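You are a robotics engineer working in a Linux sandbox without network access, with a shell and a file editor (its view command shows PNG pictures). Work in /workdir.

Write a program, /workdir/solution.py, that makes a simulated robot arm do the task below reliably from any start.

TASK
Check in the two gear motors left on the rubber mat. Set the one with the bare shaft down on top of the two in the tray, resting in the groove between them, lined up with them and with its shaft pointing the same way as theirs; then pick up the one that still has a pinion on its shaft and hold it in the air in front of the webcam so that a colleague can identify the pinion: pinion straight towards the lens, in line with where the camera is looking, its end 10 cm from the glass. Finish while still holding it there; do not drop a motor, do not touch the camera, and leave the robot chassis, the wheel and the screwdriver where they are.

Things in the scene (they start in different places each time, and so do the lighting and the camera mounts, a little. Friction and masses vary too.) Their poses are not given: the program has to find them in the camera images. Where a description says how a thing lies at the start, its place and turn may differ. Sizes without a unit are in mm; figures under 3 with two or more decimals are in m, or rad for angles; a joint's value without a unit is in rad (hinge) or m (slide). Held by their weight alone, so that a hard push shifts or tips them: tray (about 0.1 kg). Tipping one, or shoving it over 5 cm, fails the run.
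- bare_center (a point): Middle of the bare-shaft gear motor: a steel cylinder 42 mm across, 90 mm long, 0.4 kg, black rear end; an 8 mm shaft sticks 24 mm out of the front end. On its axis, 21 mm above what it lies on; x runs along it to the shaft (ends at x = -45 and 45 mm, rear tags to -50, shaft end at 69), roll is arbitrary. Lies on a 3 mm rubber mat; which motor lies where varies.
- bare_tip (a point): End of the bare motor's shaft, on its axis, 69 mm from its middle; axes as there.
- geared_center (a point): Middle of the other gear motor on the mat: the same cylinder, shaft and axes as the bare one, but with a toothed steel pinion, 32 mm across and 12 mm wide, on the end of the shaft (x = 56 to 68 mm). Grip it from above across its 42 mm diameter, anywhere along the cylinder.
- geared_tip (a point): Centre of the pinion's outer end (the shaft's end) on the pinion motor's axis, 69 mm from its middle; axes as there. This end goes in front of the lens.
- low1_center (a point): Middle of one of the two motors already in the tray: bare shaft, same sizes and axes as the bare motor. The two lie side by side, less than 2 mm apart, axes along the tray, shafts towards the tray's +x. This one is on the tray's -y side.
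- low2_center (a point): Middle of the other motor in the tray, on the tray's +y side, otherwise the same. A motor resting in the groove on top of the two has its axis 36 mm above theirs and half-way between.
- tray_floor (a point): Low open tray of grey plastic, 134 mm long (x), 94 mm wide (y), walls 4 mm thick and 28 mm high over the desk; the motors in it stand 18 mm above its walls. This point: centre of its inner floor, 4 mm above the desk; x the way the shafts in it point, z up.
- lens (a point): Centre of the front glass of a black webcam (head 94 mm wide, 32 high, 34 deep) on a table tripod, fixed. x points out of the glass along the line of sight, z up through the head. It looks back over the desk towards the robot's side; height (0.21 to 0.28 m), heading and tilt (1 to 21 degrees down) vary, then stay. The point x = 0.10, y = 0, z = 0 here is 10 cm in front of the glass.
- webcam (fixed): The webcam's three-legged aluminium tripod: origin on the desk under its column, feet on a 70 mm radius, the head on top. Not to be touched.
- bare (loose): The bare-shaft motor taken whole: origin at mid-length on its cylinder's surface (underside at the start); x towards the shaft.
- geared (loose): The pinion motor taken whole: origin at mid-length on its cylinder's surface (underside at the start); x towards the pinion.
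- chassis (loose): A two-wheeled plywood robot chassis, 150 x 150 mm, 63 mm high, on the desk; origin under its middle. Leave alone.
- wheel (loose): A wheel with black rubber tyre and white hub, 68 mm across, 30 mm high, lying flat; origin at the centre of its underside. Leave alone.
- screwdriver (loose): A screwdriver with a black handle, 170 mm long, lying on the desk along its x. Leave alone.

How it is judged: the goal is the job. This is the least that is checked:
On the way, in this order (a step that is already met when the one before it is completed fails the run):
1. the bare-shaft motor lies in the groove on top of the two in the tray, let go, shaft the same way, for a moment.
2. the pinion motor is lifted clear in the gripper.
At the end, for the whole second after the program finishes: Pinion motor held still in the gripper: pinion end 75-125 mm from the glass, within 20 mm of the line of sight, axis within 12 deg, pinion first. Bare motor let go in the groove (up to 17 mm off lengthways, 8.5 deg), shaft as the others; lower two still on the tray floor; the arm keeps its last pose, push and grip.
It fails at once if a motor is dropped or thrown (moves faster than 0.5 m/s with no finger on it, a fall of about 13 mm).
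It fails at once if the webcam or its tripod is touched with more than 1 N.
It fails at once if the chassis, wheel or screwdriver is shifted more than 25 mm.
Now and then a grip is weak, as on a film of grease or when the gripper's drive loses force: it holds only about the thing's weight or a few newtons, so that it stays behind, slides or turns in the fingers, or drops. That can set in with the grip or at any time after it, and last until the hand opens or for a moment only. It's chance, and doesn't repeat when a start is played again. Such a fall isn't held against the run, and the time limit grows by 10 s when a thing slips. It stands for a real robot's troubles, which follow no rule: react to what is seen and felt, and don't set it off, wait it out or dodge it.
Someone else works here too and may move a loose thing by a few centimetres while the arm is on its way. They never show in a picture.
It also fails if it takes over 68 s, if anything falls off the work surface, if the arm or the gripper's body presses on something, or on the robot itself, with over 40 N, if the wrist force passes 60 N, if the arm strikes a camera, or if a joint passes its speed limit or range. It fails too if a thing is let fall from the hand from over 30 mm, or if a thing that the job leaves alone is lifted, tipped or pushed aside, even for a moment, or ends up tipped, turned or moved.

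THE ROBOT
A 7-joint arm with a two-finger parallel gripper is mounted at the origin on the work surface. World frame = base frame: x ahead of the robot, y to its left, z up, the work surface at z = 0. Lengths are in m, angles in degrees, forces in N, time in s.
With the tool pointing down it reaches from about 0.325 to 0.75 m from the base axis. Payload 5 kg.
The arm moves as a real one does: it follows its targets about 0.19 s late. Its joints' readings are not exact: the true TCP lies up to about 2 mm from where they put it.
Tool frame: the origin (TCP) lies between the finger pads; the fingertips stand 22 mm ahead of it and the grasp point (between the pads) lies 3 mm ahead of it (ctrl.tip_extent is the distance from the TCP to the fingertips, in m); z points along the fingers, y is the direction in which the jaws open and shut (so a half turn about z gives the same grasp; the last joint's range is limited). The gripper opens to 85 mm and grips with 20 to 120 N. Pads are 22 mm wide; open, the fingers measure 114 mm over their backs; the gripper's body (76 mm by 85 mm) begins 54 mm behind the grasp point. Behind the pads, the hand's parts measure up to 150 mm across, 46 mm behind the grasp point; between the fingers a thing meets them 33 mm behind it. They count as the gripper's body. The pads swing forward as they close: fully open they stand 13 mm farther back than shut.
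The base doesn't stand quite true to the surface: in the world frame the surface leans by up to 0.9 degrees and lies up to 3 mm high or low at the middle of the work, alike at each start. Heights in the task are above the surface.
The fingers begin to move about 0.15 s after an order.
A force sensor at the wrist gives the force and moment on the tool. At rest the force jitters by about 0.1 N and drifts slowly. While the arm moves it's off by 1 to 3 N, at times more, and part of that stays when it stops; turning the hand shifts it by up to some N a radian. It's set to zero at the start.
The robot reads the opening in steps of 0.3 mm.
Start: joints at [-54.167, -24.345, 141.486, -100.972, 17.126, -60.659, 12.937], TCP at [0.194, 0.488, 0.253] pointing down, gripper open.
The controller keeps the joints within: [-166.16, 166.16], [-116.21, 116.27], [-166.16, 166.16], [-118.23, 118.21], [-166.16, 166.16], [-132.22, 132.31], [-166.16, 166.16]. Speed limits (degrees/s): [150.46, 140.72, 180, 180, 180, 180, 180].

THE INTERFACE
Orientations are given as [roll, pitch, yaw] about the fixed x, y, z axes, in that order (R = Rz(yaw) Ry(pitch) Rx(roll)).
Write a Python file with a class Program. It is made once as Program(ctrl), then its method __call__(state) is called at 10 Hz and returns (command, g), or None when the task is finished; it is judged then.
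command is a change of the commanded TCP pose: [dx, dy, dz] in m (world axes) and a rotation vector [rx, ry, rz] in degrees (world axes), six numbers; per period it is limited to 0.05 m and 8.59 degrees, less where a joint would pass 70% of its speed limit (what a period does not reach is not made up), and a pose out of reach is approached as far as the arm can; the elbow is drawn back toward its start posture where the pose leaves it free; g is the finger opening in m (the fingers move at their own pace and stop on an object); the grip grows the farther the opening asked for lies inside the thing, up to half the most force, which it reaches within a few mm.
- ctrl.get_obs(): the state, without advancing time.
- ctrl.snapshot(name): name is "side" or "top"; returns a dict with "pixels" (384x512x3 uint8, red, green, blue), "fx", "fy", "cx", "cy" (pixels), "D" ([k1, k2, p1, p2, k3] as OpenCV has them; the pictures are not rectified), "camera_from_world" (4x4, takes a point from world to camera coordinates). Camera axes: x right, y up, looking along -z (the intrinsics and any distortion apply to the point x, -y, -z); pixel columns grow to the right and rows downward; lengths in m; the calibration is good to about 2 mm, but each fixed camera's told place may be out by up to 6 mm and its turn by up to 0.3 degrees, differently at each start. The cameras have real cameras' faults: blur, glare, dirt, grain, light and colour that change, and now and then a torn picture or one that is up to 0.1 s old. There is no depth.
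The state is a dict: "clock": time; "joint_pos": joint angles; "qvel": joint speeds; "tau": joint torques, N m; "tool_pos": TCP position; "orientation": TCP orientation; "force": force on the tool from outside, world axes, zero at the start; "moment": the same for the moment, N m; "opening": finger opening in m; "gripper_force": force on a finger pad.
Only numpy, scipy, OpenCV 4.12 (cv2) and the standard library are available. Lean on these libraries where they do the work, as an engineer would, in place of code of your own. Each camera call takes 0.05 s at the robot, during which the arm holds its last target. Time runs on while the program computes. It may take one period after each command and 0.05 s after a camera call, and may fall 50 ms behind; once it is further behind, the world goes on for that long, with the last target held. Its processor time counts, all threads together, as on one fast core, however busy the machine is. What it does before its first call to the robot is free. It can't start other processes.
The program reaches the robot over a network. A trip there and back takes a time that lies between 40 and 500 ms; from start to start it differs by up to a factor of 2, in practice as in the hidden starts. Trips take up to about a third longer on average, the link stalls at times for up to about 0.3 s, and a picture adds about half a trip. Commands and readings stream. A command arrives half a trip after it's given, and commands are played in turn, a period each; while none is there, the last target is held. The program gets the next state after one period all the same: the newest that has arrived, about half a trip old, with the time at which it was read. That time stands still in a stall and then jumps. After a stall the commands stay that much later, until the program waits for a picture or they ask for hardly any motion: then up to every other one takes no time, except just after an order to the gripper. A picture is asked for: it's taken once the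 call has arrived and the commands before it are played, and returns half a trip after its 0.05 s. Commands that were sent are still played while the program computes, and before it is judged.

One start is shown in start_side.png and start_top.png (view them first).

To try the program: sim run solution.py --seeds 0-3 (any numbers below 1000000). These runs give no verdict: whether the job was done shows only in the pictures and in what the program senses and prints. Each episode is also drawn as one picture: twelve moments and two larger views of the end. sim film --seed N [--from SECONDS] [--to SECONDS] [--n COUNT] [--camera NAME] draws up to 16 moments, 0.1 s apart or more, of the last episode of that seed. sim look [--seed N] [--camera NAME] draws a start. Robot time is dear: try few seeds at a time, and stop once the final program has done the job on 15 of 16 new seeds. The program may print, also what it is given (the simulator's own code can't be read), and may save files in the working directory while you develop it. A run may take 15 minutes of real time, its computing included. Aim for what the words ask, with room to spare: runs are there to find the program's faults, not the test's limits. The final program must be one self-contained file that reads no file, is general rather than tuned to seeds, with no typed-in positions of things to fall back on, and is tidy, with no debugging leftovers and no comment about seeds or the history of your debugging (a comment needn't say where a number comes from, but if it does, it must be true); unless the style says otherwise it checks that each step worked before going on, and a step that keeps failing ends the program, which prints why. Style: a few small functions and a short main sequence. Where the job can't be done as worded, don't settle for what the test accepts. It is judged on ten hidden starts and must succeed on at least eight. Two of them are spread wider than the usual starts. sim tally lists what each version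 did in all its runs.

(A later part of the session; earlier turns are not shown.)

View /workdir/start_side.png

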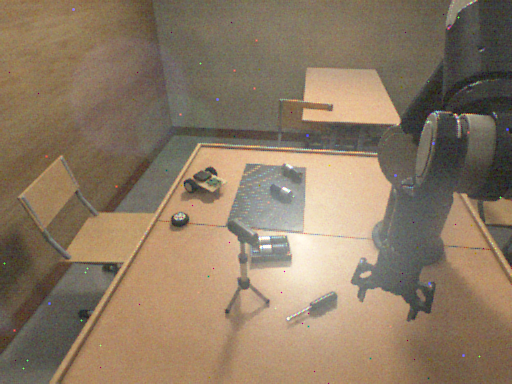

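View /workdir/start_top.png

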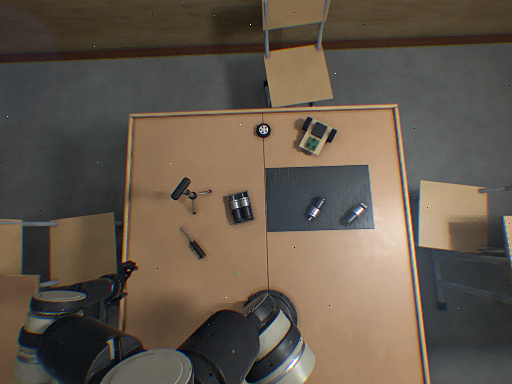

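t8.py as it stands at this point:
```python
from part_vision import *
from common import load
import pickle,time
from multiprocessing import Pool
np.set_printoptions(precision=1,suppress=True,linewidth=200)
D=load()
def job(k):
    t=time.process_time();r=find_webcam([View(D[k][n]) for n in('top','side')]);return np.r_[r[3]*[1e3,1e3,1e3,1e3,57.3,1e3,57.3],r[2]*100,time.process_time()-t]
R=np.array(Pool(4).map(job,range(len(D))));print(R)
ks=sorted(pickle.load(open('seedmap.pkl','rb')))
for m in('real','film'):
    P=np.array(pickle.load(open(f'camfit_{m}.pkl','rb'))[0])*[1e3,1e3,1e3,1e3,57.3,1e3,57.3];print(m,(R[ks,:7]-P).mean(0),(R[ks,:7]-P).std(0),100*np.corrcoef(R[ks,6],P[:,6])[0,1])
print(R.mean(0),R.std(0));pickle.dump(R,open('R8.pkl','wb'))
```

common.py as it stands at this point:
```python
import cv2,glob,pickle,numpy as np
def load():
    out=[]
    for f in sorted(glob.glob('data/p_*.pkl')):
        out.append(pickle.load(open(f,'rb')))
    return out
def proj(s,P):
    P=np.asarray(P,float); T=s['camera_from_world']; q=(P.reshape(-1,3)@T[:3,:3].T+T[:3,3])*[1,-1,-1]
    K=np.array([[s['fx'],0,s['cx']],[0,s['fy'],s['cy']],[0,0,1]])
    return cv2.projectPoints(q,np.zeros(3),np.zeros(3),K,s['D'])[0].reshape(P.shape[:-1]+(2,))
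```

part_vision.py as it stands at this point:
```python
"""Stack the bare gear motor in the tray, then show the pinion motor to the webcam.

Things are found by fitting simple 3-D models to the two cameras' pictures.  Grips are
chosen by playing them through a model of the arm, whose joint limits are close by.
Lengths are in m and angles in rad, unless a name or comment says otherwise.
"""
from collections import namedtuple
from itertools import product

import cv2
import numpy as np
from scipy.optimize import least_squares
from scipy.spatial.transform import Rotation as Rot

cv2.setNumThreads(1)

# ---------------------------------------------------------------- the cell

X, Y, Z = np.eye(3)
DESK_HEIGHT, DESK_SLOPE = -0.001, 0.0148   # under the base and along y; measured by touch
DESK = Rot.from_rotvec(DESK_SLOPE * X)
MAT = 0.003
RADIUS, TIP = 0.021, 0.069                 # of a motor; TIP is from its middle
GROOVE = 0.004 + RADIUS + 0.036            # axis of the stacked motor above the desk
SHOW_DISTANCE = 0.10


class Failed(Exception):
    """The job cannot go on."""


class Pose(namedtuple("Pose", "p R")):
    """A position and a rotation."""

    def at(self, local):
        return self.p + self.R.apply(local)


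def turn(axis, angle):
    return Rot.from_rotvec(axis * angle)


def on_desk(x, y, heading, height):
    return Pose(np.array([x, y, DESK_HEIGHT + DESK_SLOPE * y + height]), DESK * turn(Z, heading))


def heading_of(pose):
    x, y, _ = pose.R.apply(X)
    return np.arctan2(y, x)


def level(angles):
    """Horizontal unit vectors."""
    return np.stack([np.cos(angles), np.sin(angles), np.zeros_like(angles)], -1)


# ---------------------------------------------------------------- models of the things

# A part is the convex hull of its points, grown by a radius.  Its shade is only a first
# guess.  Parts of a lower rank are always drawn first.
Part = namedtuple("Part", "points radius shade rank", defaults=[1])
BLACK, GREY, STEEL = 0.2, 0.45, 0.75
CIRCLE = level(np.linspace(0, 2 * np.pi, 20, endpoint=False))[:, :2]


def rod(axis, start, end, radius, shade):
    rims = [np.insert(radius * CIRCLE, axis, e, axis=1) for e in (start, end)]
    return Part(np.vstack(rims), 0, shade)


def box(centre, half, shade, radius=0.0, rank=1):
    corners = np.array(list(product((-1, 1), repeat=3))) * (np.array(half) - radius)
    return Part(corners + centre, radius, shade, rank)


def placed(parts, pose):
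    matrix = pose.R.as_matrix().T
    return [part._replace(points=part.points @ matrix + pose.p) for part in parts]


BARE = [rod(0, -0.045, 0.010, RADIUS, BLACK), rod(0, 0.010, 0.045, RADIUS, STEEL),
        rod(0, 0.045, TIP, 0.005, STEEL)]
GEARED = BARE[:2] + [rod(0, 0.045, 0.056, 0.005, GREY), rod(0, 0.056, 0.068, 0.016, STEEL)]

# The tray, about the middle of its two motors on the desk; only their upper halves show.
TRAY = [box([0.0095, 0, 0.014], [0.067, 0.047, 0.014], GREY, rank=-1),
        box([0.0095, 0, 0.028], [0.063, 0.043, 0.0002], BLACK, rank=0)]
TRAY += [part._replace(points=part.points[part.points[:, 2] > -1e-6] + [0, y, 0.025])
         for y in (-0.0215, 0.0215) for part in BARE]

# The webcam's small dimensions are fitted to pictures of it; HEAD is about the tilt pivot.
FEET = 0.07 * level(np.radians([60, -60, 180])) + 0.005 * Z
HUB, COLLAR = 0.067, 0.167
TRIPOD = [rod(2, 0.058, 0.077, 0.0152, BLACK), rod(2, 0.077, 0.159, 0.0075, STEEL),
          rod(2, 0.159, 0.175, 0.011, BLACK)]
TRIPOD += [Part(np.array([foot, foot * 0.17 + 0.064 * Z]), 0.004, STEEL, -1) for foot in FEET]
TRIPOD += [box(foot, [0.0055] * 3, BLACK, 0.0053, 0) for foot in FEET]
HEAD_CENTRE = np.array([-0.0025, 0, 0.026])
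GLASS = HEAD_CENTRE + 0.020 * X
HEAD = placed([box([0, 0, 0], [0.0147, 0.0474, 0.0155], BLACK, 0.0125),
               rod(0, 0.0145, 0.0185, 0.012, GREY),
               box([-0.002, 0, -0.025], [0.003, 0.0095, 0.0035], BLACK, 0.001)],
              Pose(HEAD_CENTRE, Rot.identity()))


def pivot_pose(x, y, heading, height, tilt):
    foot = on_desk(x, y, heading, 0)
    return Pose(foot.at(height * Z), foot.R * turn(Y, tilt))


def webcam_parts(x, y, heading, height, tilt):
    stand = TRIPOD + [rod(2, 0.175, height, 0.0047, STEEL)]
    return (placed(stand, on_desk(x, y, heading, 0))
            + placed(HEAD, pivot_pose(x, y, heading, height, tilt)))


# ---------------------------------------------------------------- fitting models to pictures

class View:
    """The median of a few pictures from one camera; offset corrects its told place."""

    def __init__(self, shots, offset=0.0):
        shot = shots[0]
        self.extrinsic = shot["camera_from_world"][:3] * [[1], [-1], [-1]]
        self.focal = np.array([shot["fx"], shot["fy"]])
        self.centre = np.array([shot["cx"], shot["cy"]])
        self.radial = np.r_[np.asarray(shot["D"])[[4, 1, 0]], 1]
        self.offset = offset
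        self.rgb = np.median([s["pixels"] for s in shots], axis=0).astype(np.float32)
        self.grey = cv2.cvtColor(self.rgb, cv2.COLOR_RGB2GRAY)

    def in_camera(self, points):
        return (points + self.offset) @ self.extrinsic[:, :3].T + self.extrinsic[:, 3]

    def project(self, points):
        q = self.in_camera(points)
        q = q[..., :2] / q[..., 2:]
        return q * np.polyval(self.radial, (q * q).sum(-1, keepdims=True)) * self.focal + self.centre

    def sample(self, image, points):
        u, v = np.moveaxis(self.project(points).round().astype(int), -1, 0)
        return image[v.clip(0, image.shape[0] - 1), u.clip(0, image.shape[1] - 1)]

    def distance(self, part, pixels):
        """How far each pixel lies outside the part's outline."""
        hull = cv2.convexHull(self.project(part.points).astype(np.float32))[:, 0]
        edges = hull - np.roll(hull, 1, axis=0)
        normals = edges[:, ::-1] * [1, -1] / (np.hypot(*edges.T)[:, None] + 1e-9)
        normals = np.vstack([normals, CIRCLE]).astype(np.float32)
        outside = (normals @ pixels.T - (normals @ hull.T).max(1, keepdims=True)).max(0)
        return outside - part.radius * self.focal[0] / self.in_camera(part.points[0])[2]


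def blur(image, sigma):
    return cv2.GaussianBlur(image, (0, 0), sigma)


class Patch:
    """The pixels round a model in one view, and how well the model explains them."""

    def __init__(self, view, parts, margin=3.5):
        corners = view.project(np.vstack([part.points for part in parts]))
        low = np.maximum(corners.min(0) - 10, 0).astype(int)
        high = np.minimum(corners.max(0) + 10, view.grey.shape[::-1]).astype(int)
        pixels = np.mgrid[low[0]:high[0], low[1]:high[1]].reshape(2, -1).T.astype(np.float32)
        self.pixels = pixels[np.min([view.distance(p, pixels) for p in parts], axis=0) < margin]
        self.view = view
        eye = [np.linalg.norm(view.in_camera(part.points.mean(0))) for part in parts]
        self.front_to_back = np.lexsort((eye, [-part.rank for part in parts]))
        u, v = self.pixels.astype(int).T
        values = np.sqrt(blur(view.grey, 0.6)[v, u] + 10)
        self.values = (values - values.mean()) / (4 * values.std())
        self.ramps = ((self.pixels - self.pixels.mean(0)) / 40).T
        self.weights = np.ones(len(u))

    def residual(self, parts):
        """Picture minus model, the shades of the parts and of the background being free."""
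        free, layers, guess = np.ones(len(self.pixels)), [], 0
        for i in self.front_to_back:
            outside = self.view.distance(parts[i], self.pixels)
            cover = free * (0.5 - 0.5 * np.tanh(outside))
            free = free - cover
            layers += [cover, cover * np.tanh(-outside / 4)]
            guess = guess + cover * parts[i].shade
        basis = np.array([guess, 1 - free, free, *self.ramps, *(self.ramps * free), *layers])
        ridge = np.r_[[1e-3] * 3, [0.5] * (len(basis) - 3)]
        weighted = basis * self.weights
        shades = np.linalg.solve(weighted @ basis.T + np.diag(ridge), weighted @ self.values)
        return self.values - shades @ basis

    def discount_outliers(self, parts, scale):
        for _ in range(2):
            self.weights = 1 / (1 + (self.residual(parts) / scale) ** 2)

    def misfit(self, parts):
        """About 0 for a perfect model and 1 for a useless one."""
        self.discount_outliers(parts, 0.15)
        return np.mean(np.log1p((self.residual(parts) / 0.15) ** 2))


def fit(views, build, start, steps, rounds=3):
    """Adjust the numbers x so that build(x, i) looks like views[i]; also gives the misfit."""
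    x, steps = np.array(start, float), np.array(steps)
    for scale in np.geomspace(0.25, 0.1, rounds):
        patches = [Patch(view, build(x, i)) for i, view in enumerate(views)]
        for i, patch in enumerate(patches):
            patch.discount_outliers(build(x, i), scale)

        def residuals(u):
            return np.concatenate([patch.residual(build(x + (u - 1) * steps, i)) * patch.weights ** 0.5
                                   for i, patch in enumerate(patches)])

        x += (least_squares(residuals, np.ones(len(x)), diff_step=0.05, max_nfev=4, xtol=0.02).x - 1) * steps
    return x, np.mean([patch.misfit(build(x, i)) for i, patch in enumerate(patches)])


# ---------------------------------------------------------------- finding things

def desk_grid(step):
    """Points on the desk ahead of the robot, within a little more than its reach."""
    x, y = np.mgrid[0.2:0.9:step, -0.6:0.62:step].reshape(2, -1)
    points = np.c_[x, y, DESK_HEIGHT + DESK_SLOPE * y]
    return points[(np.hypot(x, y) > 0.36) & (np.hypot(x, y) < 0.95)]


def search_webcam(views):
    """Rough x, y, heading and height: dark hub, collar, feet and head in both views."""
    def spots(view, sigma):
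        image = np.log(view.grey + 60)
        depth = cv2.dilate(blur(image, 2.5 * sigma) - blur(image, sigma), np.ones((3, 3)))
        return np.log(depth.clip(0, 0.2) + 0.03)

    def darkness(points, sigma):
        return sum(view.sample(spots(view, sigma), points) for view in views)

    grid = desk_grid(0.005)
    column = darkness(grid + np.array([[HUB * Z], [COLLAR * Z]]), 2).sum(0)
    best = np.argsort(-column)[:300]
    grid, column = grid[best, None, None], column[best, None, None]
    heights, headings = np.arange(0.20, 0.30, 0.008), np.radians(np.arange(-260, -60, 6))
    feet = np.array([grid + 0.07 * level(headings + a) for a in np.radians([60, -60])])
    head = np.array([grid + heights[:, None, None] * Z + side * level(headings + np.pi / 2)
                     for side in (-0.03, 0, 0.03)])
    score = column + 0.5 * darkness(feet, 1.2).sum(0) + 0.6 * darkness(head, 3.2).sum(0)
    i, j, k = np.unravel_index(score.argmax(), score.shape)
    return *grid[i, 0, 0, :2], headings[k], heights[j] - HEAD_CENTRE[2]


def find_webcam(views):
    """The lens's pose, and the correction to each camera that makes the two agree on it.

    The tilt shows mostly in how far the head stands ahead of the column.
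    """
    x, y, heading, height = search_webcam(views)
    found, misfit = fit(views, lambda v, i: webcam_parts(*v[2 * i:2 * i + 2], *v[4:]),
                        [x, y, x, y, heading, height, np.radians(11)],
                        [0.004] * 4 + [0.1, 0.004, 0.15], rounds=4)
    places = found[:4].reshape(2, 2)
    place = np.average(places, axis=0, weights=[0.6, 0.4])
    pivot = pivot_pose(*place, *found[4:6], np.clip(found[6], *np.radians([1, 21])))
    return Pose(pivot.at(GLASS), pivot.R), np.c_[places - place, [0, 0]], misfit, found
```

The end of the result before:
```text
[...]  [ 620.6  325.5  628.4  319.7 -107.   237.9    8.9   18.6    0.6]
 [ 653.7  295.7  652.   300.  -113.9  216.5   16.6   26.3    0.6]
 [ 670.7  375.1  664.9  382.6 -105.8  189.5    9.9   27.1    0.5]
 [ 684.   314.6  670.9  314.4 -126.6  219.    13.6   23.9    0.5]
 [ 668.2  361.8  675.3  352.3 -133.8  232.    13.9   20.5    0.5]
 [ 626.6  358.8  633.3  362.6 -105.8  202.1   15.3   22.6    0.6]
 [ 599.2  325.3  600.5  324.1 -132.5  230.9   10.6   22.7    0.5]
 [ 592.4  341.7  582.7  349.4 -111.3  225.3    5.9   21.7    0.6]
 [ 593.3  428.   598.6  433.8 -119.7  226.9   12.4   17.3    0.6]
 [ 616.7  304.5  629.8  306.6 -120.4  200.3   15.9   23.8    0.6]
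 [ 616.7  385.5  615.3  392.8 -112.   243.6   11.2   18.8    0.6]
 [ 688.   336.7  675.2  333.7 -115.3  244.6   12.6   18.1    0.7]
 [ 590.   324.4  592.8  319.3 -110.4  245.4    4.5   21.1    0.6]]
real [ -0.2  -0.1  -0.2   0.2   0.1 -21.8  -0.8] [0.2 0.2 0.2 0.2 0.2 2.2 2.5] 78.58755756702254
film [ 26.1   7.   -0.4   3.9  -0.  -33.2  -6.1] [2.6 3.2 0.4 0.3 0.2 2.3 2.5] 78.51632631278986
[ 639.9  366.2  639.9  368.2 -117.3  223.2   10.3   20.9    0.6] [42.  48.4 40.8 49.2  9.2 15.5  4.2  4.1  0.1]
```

```bash
cd /workdir; python3 - <<'E'
s=open('part_vision.py').read()
s=s.replace("""        self.ramps = ((self.pixels - self.pixels.mean(0)) / 40).T
""","""        self.shadings = [self.shading(view.project(part.points).mean(0), 6) for part in parts]
        self.backdrop = self.shading(self.pixels.mean(0), 50)
""")
s=s.replace("""    def residual(self, parts):""","""    def shading(self, centre, size):
        u, v = ((self.pixels - centre) / size).T
        return np.array([np.ones_like(u), u, v, u * u, u * v, v * v])

    def residual(self, parts):""")
s=s.replace("""            outside = self.view.distance(parts[i], self.pixels)
            cover = free * (0.5 - 0.5 * np.tanh(outside))""","""            cover = free * (0.5 - 0.5 * np.tanh(self.view.distance(parts[i], self.pixels)))""")
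s=s.replace("layers += [cover, cover * np.tanh(-outside / 4)]","layers.append(cover * self.shadings[i])")
s=s.replace("np.array([guess, 1 - free, free, *self.ramps, *(self.ramps * free), *layers])","np.vstack([guess, 1 - free, free, free * self.backdrop, *layers])")
open('part_vision.py','w').write(s)
E
export OMP_NUM_THREADS=1 OPENBLAS_NUM_THREADS=1; python3 t8.py | tail -24
cp part_vision.py pv.bak
sed -i 's/values = np.sqrt(blur(view.grey, 0.6)\[v, u\] + 10)/values = blur(view.grey, 0.6)[v, u]/' part_vision.py;  python3 t8.py | tail -3
sed -i 's/np.geomspace(0.25, 0.1, rounds)/np.geomspace(0.3, 0.15, rounds)/' part_vision.py;  python3 t8.py | tail -3
```

```text
 [ 712.1  377.2  712.2  380.3 -133.1  242.9   13.7   14.     0.8]
 [ 643.6  448.   635.7  445.3 -112.6  246.5    2.7   12.5    0.8]
 [ 707.5  356.6  712.   353.2 -114.7  191.3   -0.2   18.5    0.8]
 [ 628.6  380.1  624.6  382.1 -111.9  233.8    9.7   14.4    0.9]
 [ 602.3  322.7  609.5  323.3 -130.7  213.5   15.6   19.6    0.8]
 [ 680.6  390.5  677.8  397.2 -107.   201.3   12.2    8.7    0.7]
 [ 524.2  511.1  529.2  512.7 -114.4  225.6   11.7   19.4    0.6]
 [ 617.3  411.4  620.3  407.6 -111.1  222.    14.1   22.2    0.9]
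 [ 620.6  325.8  628.4  319.7 -107.2  238.4    9.4   15.4    0.8]
 [ 654.3  296.2  652.3  299.7 -114.   217.4   15.7   19.8    0.8]
 [ 671.6  375.6  665.   382.2 -106.5  187.9   10.2   22.7    0.7]
 [ 684.9  315.3  671.2  314.2 -126.7  219.1   14.1   18.3    0.7]
 [ 668.9  362.7  675.5  352.1 -134.   231.6   14.2   16.1    0.6]
 [ 626.7  358.7  633.5  362.3 -106.2  203.    16.4   16.4    0.7]
 [ 600.2  325.5  600.7  323.9 -132.8  230.6   11.6   18.8    0.6]
 [ 593.2  341.6  582.9  349.3 -111.4  216.8   -0.9   23.3    0.8]
 [ 593.9  428.1  598.9  433.3 -120.1  225.5   11.3   14.1    0.9]
 [ 616.8  303.8  630.   306.  -121.3  202.    16.7   17.     0.7]
 [ 617.3  386.   615.3  392.9 -111.7  244.    10.9   12.9    0.8]
 [ 688.   336.9  675.4  333.2 -115.1  245.5   14.6   12.8    0.8]
 [ 590.   324.3  592.7  319.4 -110.3  246.3    4.2   17.     0.8]]
real [  0.1   0.1  -0.   -0.1  -0.1 -21.7  -0.5] [0.4 0.3 0.2 0.3 0.3 2.7 2.9] 83.62713563193964
film [ 26.4   7.2  -0.2   3.6  -0.2 -33.1  -5.7] [2.7 3.2 0.4 0.4 0.3 2.7 2.8] 80.75433244493986
[ 640.3  366.4  640.1  368.  -117.4  223.3   10.6   16.2    0.8] [42.  48.4 40.8 49.2  9.2 15.9  5.   3.8  0.1]
real [ -0.   -0.1  -0.1   0.1  -0.  -21.1  -0.4] [0.2 0.3 0.2 0.3 0.3 1.7 2.1] 88.15202716553159
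film [ 26.3   6.9  -0.3   3.9  -0.1 -32.5  -5.7] [2.6 3.2 0.4 0.4 0.3 1.9 2. ] 86.15795065504955
[ 640.1  366.1  640.   368.2 -117.3  223.9   10.7   16.6    0.8] [42.  48.4 40.8 49.2  9.2 15.5  4.2  3.9  0.1]
real [ -0.   -0.2  -0.1   0.1  -0.  -20.9  -0.2] [0.2 0.3 0.2 0.2 0.3 1.2 1.8] 91.4990606951445
film [ 26.3   6.9  -0.3   3.9  -0.1 -32.3  -5.5] [2.6 3.2 0.4 0.4 0.3 1.4 1.7] 89.79961520695016
[ 640.2  366.1  640.   368.2 -117.3  224.2   10.8   16.5    0.8] [42.  48.4 40.8 49.2  9.2 15.2  4.1  3.7  0.1]
```

```bash
cd /workdir; cat >> t8.py <<'E'
P=np.array(pickle.load(open(f'camfit_real.pkl','rb'))[0])*[1e3,1e3,1e3,1e3,57.3,1e3,57.3]
print(np.array(ks));print(R[ks,5]-P[:,5]+20.5);print(R[ks,6]-10.8-(P[:,6]-10.8)*35.4/26)
E
export OMP_NUM_THREADS=1 OPENBLAS_NUM_THREADS=1; python3 t8.py | tail -6
sed -i 's/rounds=4/rounds=7/' part_vision.py; python3 t8.py | tail -6
sed -i 's/rounds=7/rounds=4/; s/heights\[j\] - HEAD_CENTRE\[2\]/heights[j] - HEAD_CENTRE[2] + 0.004/' part_vision.py; python3 t8.py | tail -6
```

```text
real [ -0.   -0.2  -0.1   0.1  -0.  -20.9  -0.2] [0.2 0.3 0.2 0.2 0.3 1.2 1.8] 91.4990606951445
film [ 26.3   6.9  -0.3   3.9  -0.1 -32.3  -5.5] [2.6 3.2 0.4 0.4 0.3 1.4 1.7] 89.79961520695016
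[ 640.2  366.1  640.   368.2 -117.3  224.2   10.8   16.5    0.8] [42.  48.4 40.8 49.2  9.2 15.2  4.1  3.7  0.2]
[ 0  2  3  4  5  6  7  8  9 10 11 12 13 14 15 16 17 18 19 20 21 22 23 24 25 26 27 28 29 30 31 32]
[ 0.6 -0.2 -0.4 -5.8 -0.1 -0.1 -0.  -0.2 -0.2  0.   0.4  0.4  0.  -2.3 -0.2  0.5  0.1 -0.2  0.3  0.3  0.  -3.2 -0.2 -0.5  0.3 -0.4 -0.4 -0.2  0.1  0.   0.1  0.4]
[-0.6  0.9 -0.2 -7.4  0.3  0.2  0.2  0.6  0.7 -0.5 -0.6  0.5 -0.2 -2.7 -0.2 -0.1  0.8  0.4  0.4  0.5  0.2 -2.9  0.8  0.6 -0.2  0.7  0.9 -0.1 -1.   0.8 -0.4  0.6]
real [ -0.   -0.1  -0.1   0.1  -0.  -20.5   0.2] [0.2 0.3 0.2 0.2 0.3 0.3 0.9] 98.84973190093466
film [ 26.3   7.   -0.3   3.9  -0.1 -31.9  -5. ] [2.6 3.2 0.4 0.4 0.3 0.5 0.8] 97.72323159739229
[ 640.1  366.2  640.   368.2 -117.4  224.5   11.3   16.     1.1] [42.  48.5 40.8 49.2  9.2 14.9  3.7  3.2  0.1]
[ 0  2  3  4  5  6  7  8  9 10 11 12 13 14 15 16 17 18 19 20 21 22 23 24 25 26 27 28 29 30 31 32]
[ 0.5 -0.3 -0.4 -0.2 -0.1 -0.1 -0.   0.1 -0.2  0.   0.4  0.6 -0.   0.1 -0.2  0.4  0.1 -0.1  0.1  0.3 -0.   0.3 -0.3 -0.5  0.3 -0.4 -0.2 -0.1  0.1  0.   0.1  0.2]
[-0.6  1.1 -0.2  0.9  0.3  0.2  0.2  0.7  0.7 -0.4 -0.6  0.9 -0.2  0.3 -0.2 -0.2  0.8  0.3  0.1  0.5  0.2  0.2  0.9  0.6 -0.2  0.7  1.   0.  -1.1  0.8 -0.4  0.7]
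real [ -0.   -0.1  -0.1   0.1  -0.  -20.5   0.2] [0.2 0.3 0.2 0.2 0.3 0.3 0.9] 98.95786098128868
film [ 26.3   7.   -0.3   3.9  -0.1 -31.9  -5.1] [2.6 3.2 0.4 0.4 0.3 0.5 0.8] 97.59208632900204
[ 640.1  366.2  640.   368.2 -117.3  224.5   11.3   16.     0.8] [42.  48.5 40.8 49.2  9.2 14.9  3.7  3.3  0.1]
[ 0  2  3  4  5  6  7  8  9 10 11 12 13 14 15 16 17 18 19 20 21 22 23 24 25 26 27 28 29 30 31 32]
[ 0.6 -0.2 -0.4 -0.2 -0.1 -0.1 -0.  -0.1 -0.2  0.   0.4  0.5  0.  -0.1 -0.2  0.5  0.1 -0.1  0.4  0.3  0.1  0.2 -0.1 -0.5  0.3 -0.4 -0.3 -0.1  0.1  0.   0.1  0.5]
[-0.6  0.9 -0.2  1.   0.3  0.2  0.2  0.6  0.7 -0.5 -0.6  0.7 -0.2  0.1 -0.2 -0.   0.8  0.3  0.4  0.5  0.2 -0.1  0.8  0.6 -0.2  0.6  1.1  0.  -1.   0.8 -0.4  0.4]
```

```bash
cd /workdir; sed -i 's/rounds=4/rounds=7/' part_vision.py; cat > part_find.py <<'E'


def search(view, model, height, places, backdrop, count=1):
    """The best few (x, y, heading) among places for a model lying at some height."""
    image = np.log(view.grey + 20)
    median = cv2.medianBlur(view.grey.astype(np.uint8), 61 if model is TRAY else 35)
    image = blur(image - np.log(median + np.float32(20)), 0.7)
    half, middle = 26, places.mean(0)
    u, v = view.project(places + height * Z).round().astype(int).T
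    seen = (np.minimum(u, v) >= half) & (u < image.shape[1] - half) & (v < image.shape[0] - half)
    places, u, v = places[seen], u[seen], v[seen]
    image = image[v.min() - half:v.max() + half + 1, u.min() - half:u.max() + half + 1]
    square = np.mgrid[-half:half + 1, -half:half + 1].T.reshape(-1, 2)
    pixels = (square + view.project(middle + height * Z)).astype(np.float32)
    headings, scores = np.radians(np.arange(0, 360, 15)), []
    for heading in headings:
        template, near = np.full(len(pixels), backdrop), np.zeros(len(pixels), bool)
        for part in placed(model, on_desk(*middle[:2], heading, height)):
            outside = view.distance(part, pixels)
            template += (0.5 - 0.5 * np.tanh(outside)) * (part.shade - template)
            near |= outside < 4
        template, near = (np.float32(a).reshape(2 * half + 1, -1) for a in (template, near))
        match = cv2.matchTemplate(image, template, cv2.TM_CCOEFF_NORMED, mask=near)
        scores.append(np.nan_to_num(match[v - v.min(), u - u.min()], posinf=0))
    best, found = np.max(scores, axis=0), []
    for _ in range(count):
        i = best.argmax()
        found.append((*places[i, :2], headings[np.argmax(scores, axis=0)[i]], best[i]))
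        best[np.linalg.norm(places - places[i], axis=1) < 0.04] = -1
    return found


def refine(views, model, height, start):
    found, misfit = fit(views, lambda v, _: placed(model, on_desk(*v, height)), start, [0.004, 0.004, 0.1])
    return on_desk(*found, height), misfit
E
cat > t9.py <<'E'
exec(open('part_vision.py').read()+open('part_find.py').read())
from common import load
import pickle,time
from multiprocessing import Pool
np.set_printoptions(precision=2,suppress=True,linewidth=200)
D=load();R8=pickle.load(open('R8.pkl','rb'))
def patch(v,P):
    u,w=np.mgrid[-.06:.06:.001,-.09:.09:.001]
    q=cv2.remap(v.rgb,v.project(P.at(np.c_[w.ravel(),-u.ravel(),0*u.ravel()])).reshape(120,180,2).astype('f4'),None,cv2.INTER_CUBIC);return q/np.percentile(q,99)
def job(k):
    t=time.process_time();top,side=[View(D[k][n]) for n in('top','side')];G=desk_grid(.004)
    tr=search(top,TRAY,0,G,.9,2);T,mt=refine([top],TRAY,0,tr[0][:3]);T2,ms=refine([side],TRAY,0,tr[0][:3]);t1=time.process_time()-t
    G=G[np.linalg.norm(G-T.p,axis=1)>.07]
    ms_=search(top,GEARED,.024,G,.33,4);t2=time.process_time()-t
    F=[[refine([top],m,.024,c[:3]) for m in(BARE,GEARED)] for c in ms_[:2]]
    d=[f[0][1]-f[1][1] for f in F];g=int(np.argmax(d));B,Ge=F[1-g][0],F[g][1]
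    print(k,np.array(tr)[:,3],np.r_[mt,ms],'side-top',(T2.p-T.p)[:2]*1e3,np.r_[np.degrees(heading_of(T2)-heading_of(T))],'cam',R8[k,2:4]-R8[k,:2],np.array(ms_)[:,3],np.r_[B[1],Ge[1]],np.sort(d),np.r_[t1,t2,time.process_time()-t])
    return patch(top,B[0]),patch(top,Ge[0]),T,T2,B[0],Ge[0]
R=Pool(4).map(job,range(len(D)));pickle.dump([[tuple(p) for p in r[2:]] for r in R],open('R9.pkl','wb'))
im=np.vstack([np.hstack([r[i] for r in R[11*j:11*j+11]]) for i in(0,1) for j in range(3)])
cv2.imwrite('a.png',(im[...,::-1]*255).clip(0,255).astype('u1'))
E
export OMP_NUM_THREADS=1 OPENBLAS_NUM_THREADS=1; python3 t8.py >/dev/null; python3 t9.py | sort -n
```

View /workdir/a.png

```text
0 [0.88 0.69] [0.17 0.19] side-top [ 2.99 -4.69] [0.64] cam [ 3.23 -5.97] [0.8  0.74 0.73 0.72] [0.25 0.26] [-0.03  0.02] [0.62 0.97 1.09]
1 [0.8  0.73] [0.17 0.13] side-top [-6.71  5.23] [0.81] cam [-9.8   3.11] [0.75 0.73 0.73 0.71] [0.24 0.25] [0.01 0.07] [0.59 0.95 1.08]
2 [0.81 0.68] [0.23 0.17] side-top [ 1.67 13.71] [-0.8] cam [-1.35  7.08] [0.75 0.71 0.7  0.69] [0.25 0.27] [-0.02  0.03] [0.58 0.94 1.07]
3 [0.84 0.71] [0.21 0.2 ] side-top [2.02 4.91] [-0.42] cam [1.3  7.86] [0.79 0.71 0.71 0.71] [0.1  0.09] [0.01 0.02] [0.58 0.93 1.06]
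4 [0.82 0.72] [0.24 0.22] side-top [ 2.13 -2.77] [2.16] cam [-0.19  4.76] [0.79 0.77 0.76 0.74] [0.04 0.14] [0.   0.01] [0.56 0.93 1.06]
5 [0.85 0.67] [0.23 0.15] side-top [2.43 2.66] [2.11] cam [-0.11  3.13] [0.78 0.78 0.76 0.75] [0.09 0.18] [0.01 0.01] [0.56 0.93 1.07]
6 [0.85 0.72] [0.18 0.13] side-top [2.95 5.29] [0.16] cam [3.09 3.16] [0.74 0.69 0.68 0.68] [0.24 0.22] [-0.01 -0.  ] [0.58 0.94 1.08]
7 [0.85 0.72] [0.22 0.17] side-top [-0.97 -2.24] [-0.43] cam [-4.39 -3.66] [0.74 0.73 0.7  0.7 ] [0.11 0.2 ] [-0.02  0.02] [0.84 1.23 1.37]
8 [0.84 0.65] [0.21 0.34] side-top [2.62 5.93] [-0.71] cam [3.33 5.03] [0.76 0.76 0.71 0.69] [0.24 0.18] [-0.02 -0.01] [0.61 0.97 1.1 ]
9 [0.84 0.7 ] [0.2  0.26] side-top [-0.68 -3.74] [2.7] cam [-9.29 10.96] [0.76 0.74 0.65 0.64] [0.28 0.23] [-0.    0.02] [0.57 0.91 1.02]
10 [0.73 0.72] [0.21 0.2 ] side-top [5.97 3.95] [2.14] cam [12.35 -0.7 ] [0.78 0.75 0.75 0.74] [0.2  0.18] [0.   0.03] [0.56 0.97 1.18]
11 [0.86 0.67] [0.22 0.22] side-top [-1.2  11.91] [-1.48] cam [-3.89 10.99] [0.78 0.77 0.7  0.7 ] [0.27 0.27] [-0.    0.01] [0.87 1.37 1.48]
12 [0.78 0.69] [0.23 0.13] side-top [ 0.33 -5.73] [1.18] cam [0.01 3.59] [0.72 0.67 0.67 0.67] [0.45 0.29] [0.01 0.03] [0.61 0.99 1.13]
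13 [0.76 0.7 ] [0.24 0.15] side-top [-7.9  -0.39] [-0.74] cam [-7.97 -2.26] [0.79 0.76 0.72 0.72] [0.19 0.29] [-0.    0.02] [0.65 1.03 1.15]
14 [0.78 0.74] [0.32 0.19] side-top [ 8.24 -7.06] [3.16] cam [ 4.41 -3.57] [0.73 0.71 0.7  0.7 ] [0.17 0.33] [-0.01  0.03] [0.63 1.   1.14]
15 [0.81 0.7 ] [0.29 0.26] side-top [-2.9   3.86] [-2.79] cam [-3.87  2.55] [0.72 0.68 0.68 0.67] [0.15 0.33] [-0.04 -0.01] [0.6  0.95 1.09]
16 [0.8  0.71] [0.19 0.14] side-top [ 7.87 -7.06] [0.85] cam [7.36 0.91] [0.72 0.71 0.69 0.69] [0.26 0.26] [-0.03 -0.  ] [0.6  0.96 1.08]
17 [0.89 0.73] [0.13 0.14] side-top [-0.14  7.75] [0.03] cam [-2.7   7.32] [0.78 0.74 0.73 0.73] [0.23 0.06] [0.01 0.01] [0.61 1.   1.14]
18 [0.83 0.72] [0.21 0.27] side-top [6.76 1.02] [-0.64] cam [5.05 2.26] [0.72 0.69 0.69 0.69] [0.2  0.46] [-0.01  0.03] [0.58 0.93 1.06]
19 [0.77 0.7 ] [0.2  0.26] side-top [-0.21 -9.24] [0.42] cam [ 3.5  -3.59] [0.72 0.69 0.69 0.68] [0.2  0.17] [-0.01  0.02] [0.59 0.96 1.09]
20 [0.82 0.66] [0.2  0.23] side-top [ 7.42 -6.95] [0.78] cam [ 7.63 -5.67] [0.79 0.76 0.71 0.7 ] [0.1  0.04] [-0.  0.] [0.59 0.97 1.11]
21 [0.74 0.7 ] [0.26 0.26] side-top [0.03 1.14] [2.31] cam [-1.82  4.04] [0.79 0.77 0.76 0.75] [0.38 0.27] [-0.03  0.01] [0.56 0.92 1.05]
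22 [0.83 0.71] [0.25 0.3 ] side-top [-0.08  5.89] [-0.22] cam [-5.55  7.34] [0.71 0.71 0.71 0.69] [0.27 0.09] [0.   0.02] [0.58 0.95 1.08]
23 [0.8  0.67] [0.28 0.45] side-top [ 3.03 -1.08] [-0.97] cam [-13.73  -0.88] [0.76 0.73 0.7  0.7 ] [0.26 0.18] [0.   0.02] [0.59 0.96 1.1 ]
24 [0.78 0.66] [0.3  0.34] side-top [ 6.4 -0.1] [1.65] cam [  6.7 -10.1] [0.83 0.81 0.76 0.76] [0.36 0.26] [-0.01  0.04] [0.58 0.95 1.09]
25 [0.83 0.72] [0.17 0.15] side-top [9.04 2.63] [0.67] cam [6.86 4.  ] [0.76 0.74 0.71 0.71] [0.13 0.08] [0.01 0.02] [0.57 0.92 1.06]
26 [0.83 0.68] [0.21 0.26] side-top [3.22 3.39] [0.15] cam [ 0.63 -1.21] [0.75 0.75 0.71 0.7 ] [0.23 0.29] [-0.02  0.03] [0.55 0.89 1.02]
27 [0.82 0.68] [0.22 0.38] side-top [2.11 6.81] [-4.26] cam [-9.97  7.87] [0.75 0.74 0.73 0.72] [0.3  0.22] [0.02 0.04] [0.58 0.95 1.08]
28 [0.79 0.71] [0.28 0.24] side-top [3.17 0.72] [1.57] cam [4.91 5.62] [0.71 0.69 0.67 0.67] [0.23 0.38] [-0.01  0.02] [0.59 0.98 1.14]
29 [0.79 0.7 ] [0.23 0.13] side-top [10.1  -5.63] [2.48] cam [13.1  2.5] [0.71 0.71 0.7  0.7 ] [0.53 0.26] [-0.    0.04] [0.6  0.95 1.08]
30 [0.72 0.67] [0.28 0.25] side-top [-1.08  6.34] [3.95] cam [-2.    7.25] [0.72 0.72 0.71 0.7 ] [0.26 0.55] [0.02 0.04] [0.58 0.95 1.08]
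31 [0.9  0.69] [0.18 0.22] side-top [-2.23 -1.78] [0.38] cam [-12.57  -3.48] [0.71 0.69 0.66 0.65] [0.27 0.28] [-0.02 -0.  ] [0.57 0.98 1.12]
32 [0.73 0.69] [0.28 0.21] side-top [2.19 2.79] [-0.58] cam [ 2.66 -4.62] [0.78 0.76 0.74 0.73] [0.26 0.16] [0.01 0.02] [0.57 0.93 1.06]
```

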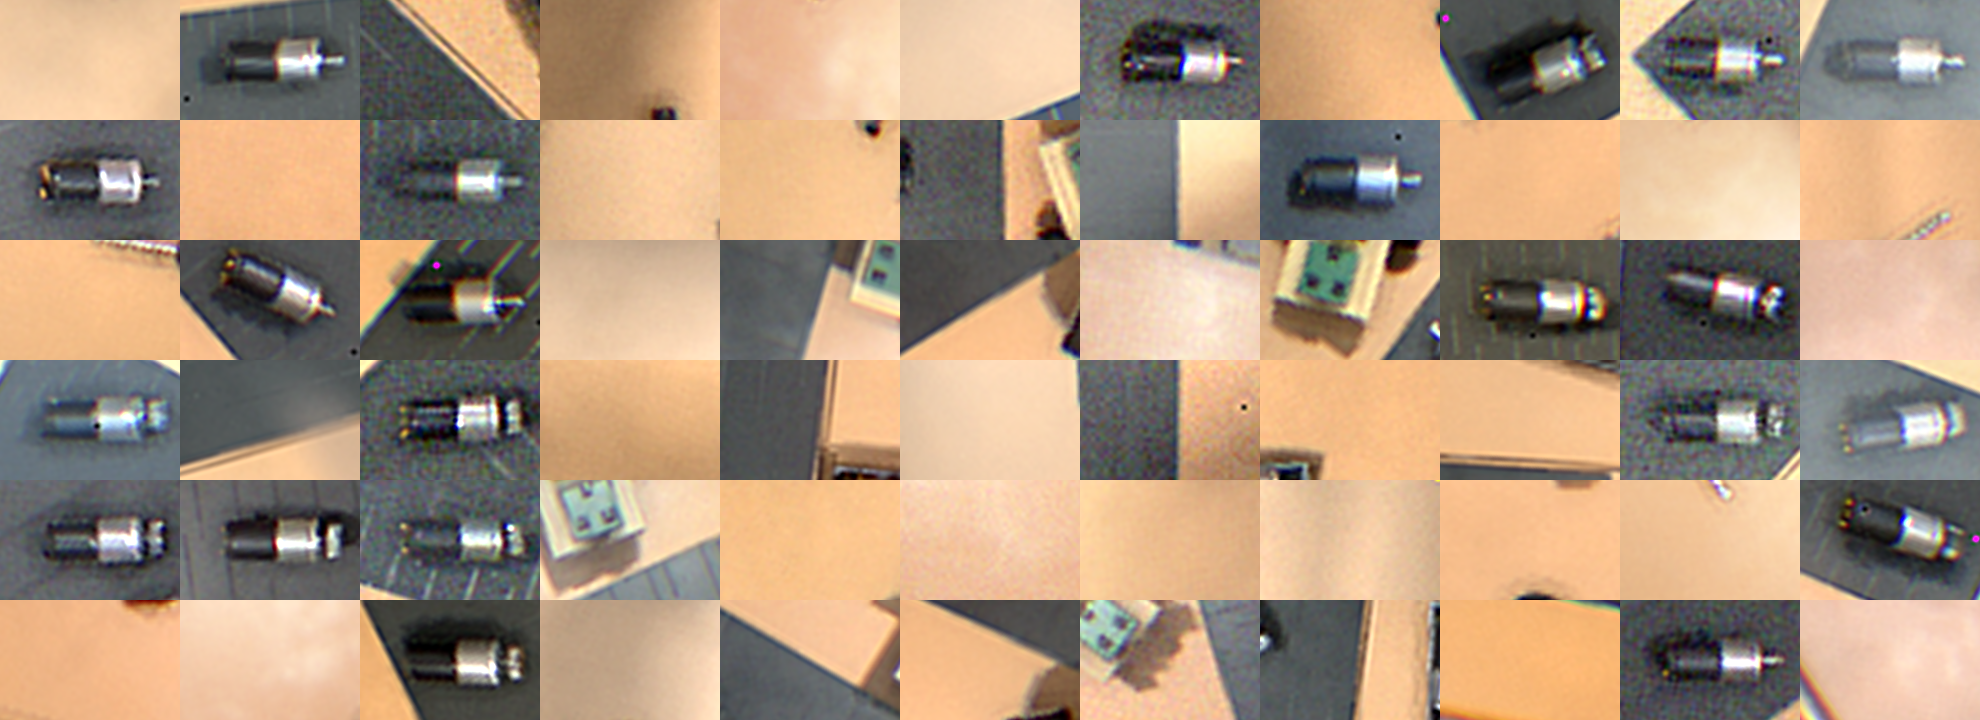

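```bash
cd /workdir; python3 - <<'E'
s=open('part_vision.py').read()
s=s.replace('"points radius shade rank", defaults=[1])','"points radius shade rank glossy", defaults=[1, False])')
s=s.replace("[0.0147, 0.0474, 0.0155], BLACK, 0.0125),","[0.0147, 0.0474, 0.0155], BLACK, 0.0125)._replace(glossy=True),")
s=s.replace("self.shadings = [self.shading(view.project(part.points).mean(0), 6) for part in parts]","self.shadings = [self.shading(view.project(part.points).mean(0), 6) if part.glossy else 1\n                         for part in parts]")
open('part_vision.py','w').write(s)
s=open('part_find.py').read()
a=s.index('    image = np.log');b=s.index('    half, middle')
s=s[:a]+"    image = detail(np.log(view.grey + 30))\n"+s[b:]
s=s.replace("def search(","def detail(image):\n    return blur(image, 0.6) - blur(image, 3.5)\n\n\ndef search(")
a=s.index('        match = cv2');b=s.index('    best, found')
s=s[:a]+"""        template = detail(template) * near
        match = cv2.matchTemplate(image, template / np.linalg.norm(template), cv2.TM_CCORR)
        energy = cv2.matchTemplate(image ** 2 + 0.06 ** 2, near, cv2.TM_CCORR)
        scores.append((match / np.sqrt(energy))[v - v.min(), u - u.min()])
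"""+s[b:]
s=s.replace("np.arange(0, 360, 15)","np.arange(0, 360, 10)").replace("outside < 4","outside < 3")
open('part_find.py','w').write(s)
E
export OMP_NUM_THREADS=1 OPENBLAS_NUM_THREADS=1; python3 t8.py |tail -6; python3 t9.py | sort -n
```

View /workdir/a.png

```text
real [ -0.    0.   -0.    0.1   0.  -20.6   0.5] [0.1 0.1 0.1 0.2 0.2 0.3 0.9] 99.63926559928436
film [ 26.3   7.1  -0.2   3.9  -0.1 -32.   -4.8] [2.6 3.2 0.3 0.3 0.2 0.5 0.9] 97.06311560544448
[ 640.2  366.3  640.1  368.2 -117.3  224.4   11.5   17.6    0.7] [42.  48.4 40.8 49.2  9.2 14.8  3.7  3.4  0.1]
[ 0  2  3  4  5  6  7  8  9 10 11 12 13 14 15 16 17 18 19 20 21 22 23 24 25 26 27 28 29 30 31 32]
[ 0.1 -0.6  0.1 -0.2 -0.2 -0.1 -0.   0.4 -0.2  0.3  0.   0.5 -0.1 -0.1 -0.3  0.2  0.2  0.3 -0.  -0.   0.   0.2 -0.2 -0.5  0.2 -0.2 -0.4 -0.  -0.2 -0.4  0.1 -0.5]
[ 0.3  0.8  0.6  0.7  0.4  0.5  0.6  0.6  0.6  0.3 -0.1  1.2  0.1  0.3  0.2  0.3  0.6  0.6  0.7  0.9  0.3  0.4  0.5  0.4  0.3  0.3  1.   0.2  0.3  0.8  0.2  1.3]
0 [0.71 0.48] [0.25 0.36] side-top [ 2.56 -3.77] [0.19] cam [ 3.1  -6.59] [0.62 0.56 0.56 0.52] [0.42 0.43] [0.01 0.01] [0.31 0.52 0.63]
1 [0.56 0.5 ] [0.33 0.24] side-top [-5.14  5.81] [0.42] cam [-9.97  2.92] [0.61 0.58 0.55 0.54] [0.36 0.39] [0.01 0.01] [0.29 0.41 0.5 ]
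2 [0.64 0.49] [0.37 0.25] side-top [ 0.84 10.62] [-1.6] cam [-0.98  6.68] [0.66 0.59 0.57 0.53] [0.42 0.42] [-0.    0.03] [0.27 0.38 0.49]
3 [0.66 0.49] [0.31 0.36] side-top [ 3.48 14.48] [1.12] cam [1.25 8.4 ] [0.55 0.54 0.5  0.49] [0.53 0.42] [0.   0.02] [0.33 0.44 0.55]
4 [0.58 0.54] [0.38 0.38] side-top [-0.42  3.07] [-0.78] cam [0.01 4.81] [0.58 0.58 0.52 0.52] [0.29 0.37] [0.01 0.01] [0.29 0.4  0.52]
5 [0.64 0.5 ] [0.33 0.25] side-top [1.06 5.66] [1.19] cam [-0.13  3.1 ] [0.56 0.53 0.51 0.49] [0.39 0.48] [0.01 0.01] [0.27 0.39 0.5 ]
6 [0.67 0.47] [0.28 0.27] side-top [1.96 7.  ] [-0.72] cam [3.08 3.23] [0.59 0.55 0.53 0.53] [0.47 0.48] [-0.01  0.01] [0.29 0.41 0.53]
7 [0.63 0.55] [0.34 0.39] side-top [-2.65 -0.07] [-0.67] cam [-4.53 -3.74] [0.59 0.59 0.57 0.55] [0.54 0.46] [0.01 0.03] [0.29 0.4  0.5 ]
8 [0.63 0.49] [0.33 0.48] side-top [2.9  7.62] [-1.84] cam [3.18 5.51] [0.58 0.57 0.56 0.55] [0.36 0.48] [-0.    0.01] [0.28 0.4  0.5 ]
9 [0.63 0.49] [0.34 0.43] side-top [-6.37 15.67] [-0.72] cam [-9.4  11.13] [0.63 0.58 0.53 0.53] [0.5  0.38] [0.   0.02] [0.3  0.41 0.52]
10 [0.61 0.49] [0.35 0.39] side-top [6.99 3.57] [0.46] cam [12.31 -0.34] [0.61 0.59 0.56 0.49] [0.35 0.32] [0.01 0.02] [0.28 0.4  0.5 ]
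11 [0.6 0.5] [0.33 0.29] side-top [-3.48 14.71] [-0.96] cam [-3.8  10.58] [0.61 0.6  0.57 0.55] [0.29 0.44] [0.   0.01] [0.28 0.39 0.49]
12 [0.61 0.51] [0.42 0.35] side-top [2.4  4.92] [3.08] cam [0.09 3.31] [0.61 0.57 0.55 0.47] [0.47 0.41] [0.01 0.05] [0.27 0.39 0.49]
13 [0.62 0.49] [0.39 0.27] side-top [-8.73  0.43] [-1.36] cam [-8.01 -2.22] [0.63 0.61 0.58 0.49] [0.31 0.42] [0.01 0.03] [0.3  0.42 0.52]
14 [0.5  0.45] [0.49 0.4 ] side-top [2.36 0.31] [3.68] cam [ 4.51 -3.83] [0.57 0.53 0.5  0.49] [0.53 0.57] [-0.    0.01] [0.29 0.41 0.51]
15 [0.67 0.49] [0.36 0.47] side-top [-4.33  5.52] [-1.24] cam [-3.62  2.23] [0.48 0.46 0.46 0.46] [0.28 0.52] [0.01 0.01] [0.28 0.4  0.52]
16 [0.6  0.49] [0.41 0.42] side-top [8.98 3.87] [3.15] cam [7.28 0.5 ] [0.54 0.51 0.49 0.49] [0.53 0.54] [0.02 0.03] [0.34 0.46 0.57]
17 [0.72 0.5 ] [0.23 0.34] side-top [0.53 9.86] [-0.32] cam [-2.74  7.47] [0.57 0.56 0.55 0.51] [0.54 0.52] [0.02 0.02] [0.27 0.39 0.5 ]
18 [0.69 0.5 ] [0.33 0.53] side-top [3.2 5. ] [1.04] cam [5.1  2.79] [0.6  0.58 0.54 0.53] [0.43 0.4 ] [0.01 0.01] [0.26 0.39 0.5 ]
19 [0.61 0.47] [0.43 0.59] side-top [4.26 2.76] [1.] cam [ 3.52 -3.97] [0.55 0.55 0.5  0.48] [0.43 0.41] [0.01 0.02] [0.3  0.42 0.54]
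20 [0.62 0.51] [0.35 0.34] side-top [ 6.99 -5.94] [0.63] cam [ 7.35 -5.99] [0.58 0.56 0.56 0.55] [0.55 0.39] [0.01 0.02] [0.28 0.4  0.51]
21 [0.6  0.51] [0.37 0.39] side-top [-2.04  5.85] [-0.04] cam [-1.93  4.09] [0.63 0.6  0.59 0.57] [0.35 0.38] [0.01 0.02] [0.26 0.38 0.49]
22 [0.64 0.46] [0.36 0.5 ] side-top [-2.93  9.26] [-2.39] cam [-5.52  7.09] [0.55 0.52 0.51 0.49] [0.46 0.44] [0.01 0.02] [0.29 0.41 0.53]
23 [0.58 0.5 ] [0.4  0.53] side-top [-12.69   2.47] [-1.77] cam [-13.67  -0.82] [0.57 0.56 0.55 0.54] [0.33 0.4 ] [-0.01  0.01] [0.27 0.39 0.5 ]
24 [0.58 0.51] [0.41 0.44] side-top [  7.67 -10.52] [-0.48] cam [  6.79 -10.02] [0.67 0.6  0.59 0.57] [0.37 0.4 ] [0.01 0.04] [0.27 0.38 0.49]
25 [0.68 0.5 ] [0.28 0.34] side-top [8.68 6.57] [0.02] cam [6.83 3.63] [0.52 0.51 0.5  0.48] [0.49 0.53] [0.   0.03] [0.26 0.37 0.48]
26 [0.74 0.49] [0.31 0.45] side-top [1.19 1.86] [-3.33] cam [ 1.27 -1.27] [0.58 0.55 0.54 0.54] [0.7 0.4] [0.02 0.04] [0.27 0.38 0.5 ]
27 [0.69 0.49] [0.33 0.47] side-top [-5.29  9.9 ] [-1.27] cam [-9.71  7.73] [0.61 0.61 0.52 0.51] [0.42 0.39] [0.01 0.01] [0.26 0.38 0.49]
28 [0.61 0.47] [0.41 0.49] side-top [2.48 3.1 ] [0.25] cam [5.12 5.59] [0.5  0.49 0.48 0.48] [0.43 0.46] [0.02 0.02] [0.25 0.38 0.49]
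29 [0.61 0.5 ] [0.44 0.39] side-top [9.47 3.38] [1.03] cam [12.74  1.65] [0.61 0.54 0.53 0.52] [0.44 0.42] [0.01 0.05] [0.28 0.4  0.51]
30 [0.59 0.53] [0.43 0.38] side-top [-3.63  9.38] [-1.36] cam [-1.68  6.78] [0.59 0.58 0.55 0.53] [0.39 0.39] [0.01 0.01] [0.26 0.41 0.52]
31 [0.72 0.51] [0.27 0.38] side-top [-6.76 -0.89] [1.38] cam [-12.72  -3.33] [0.58 0.55 0.55 0.53] [0.43 0.38] [0.01 0.02] [0.27 0.38 0.49]
32 [0.52 0.49] [0.45 0.36] side-top [ 3.36 -3.76] [-0.9] cam [ 2.72 -5.48] [0.58 0.55 0.55 0.52] [0.35 0.42] [0.01 0.01] [0.25 0.37 0.48]
```

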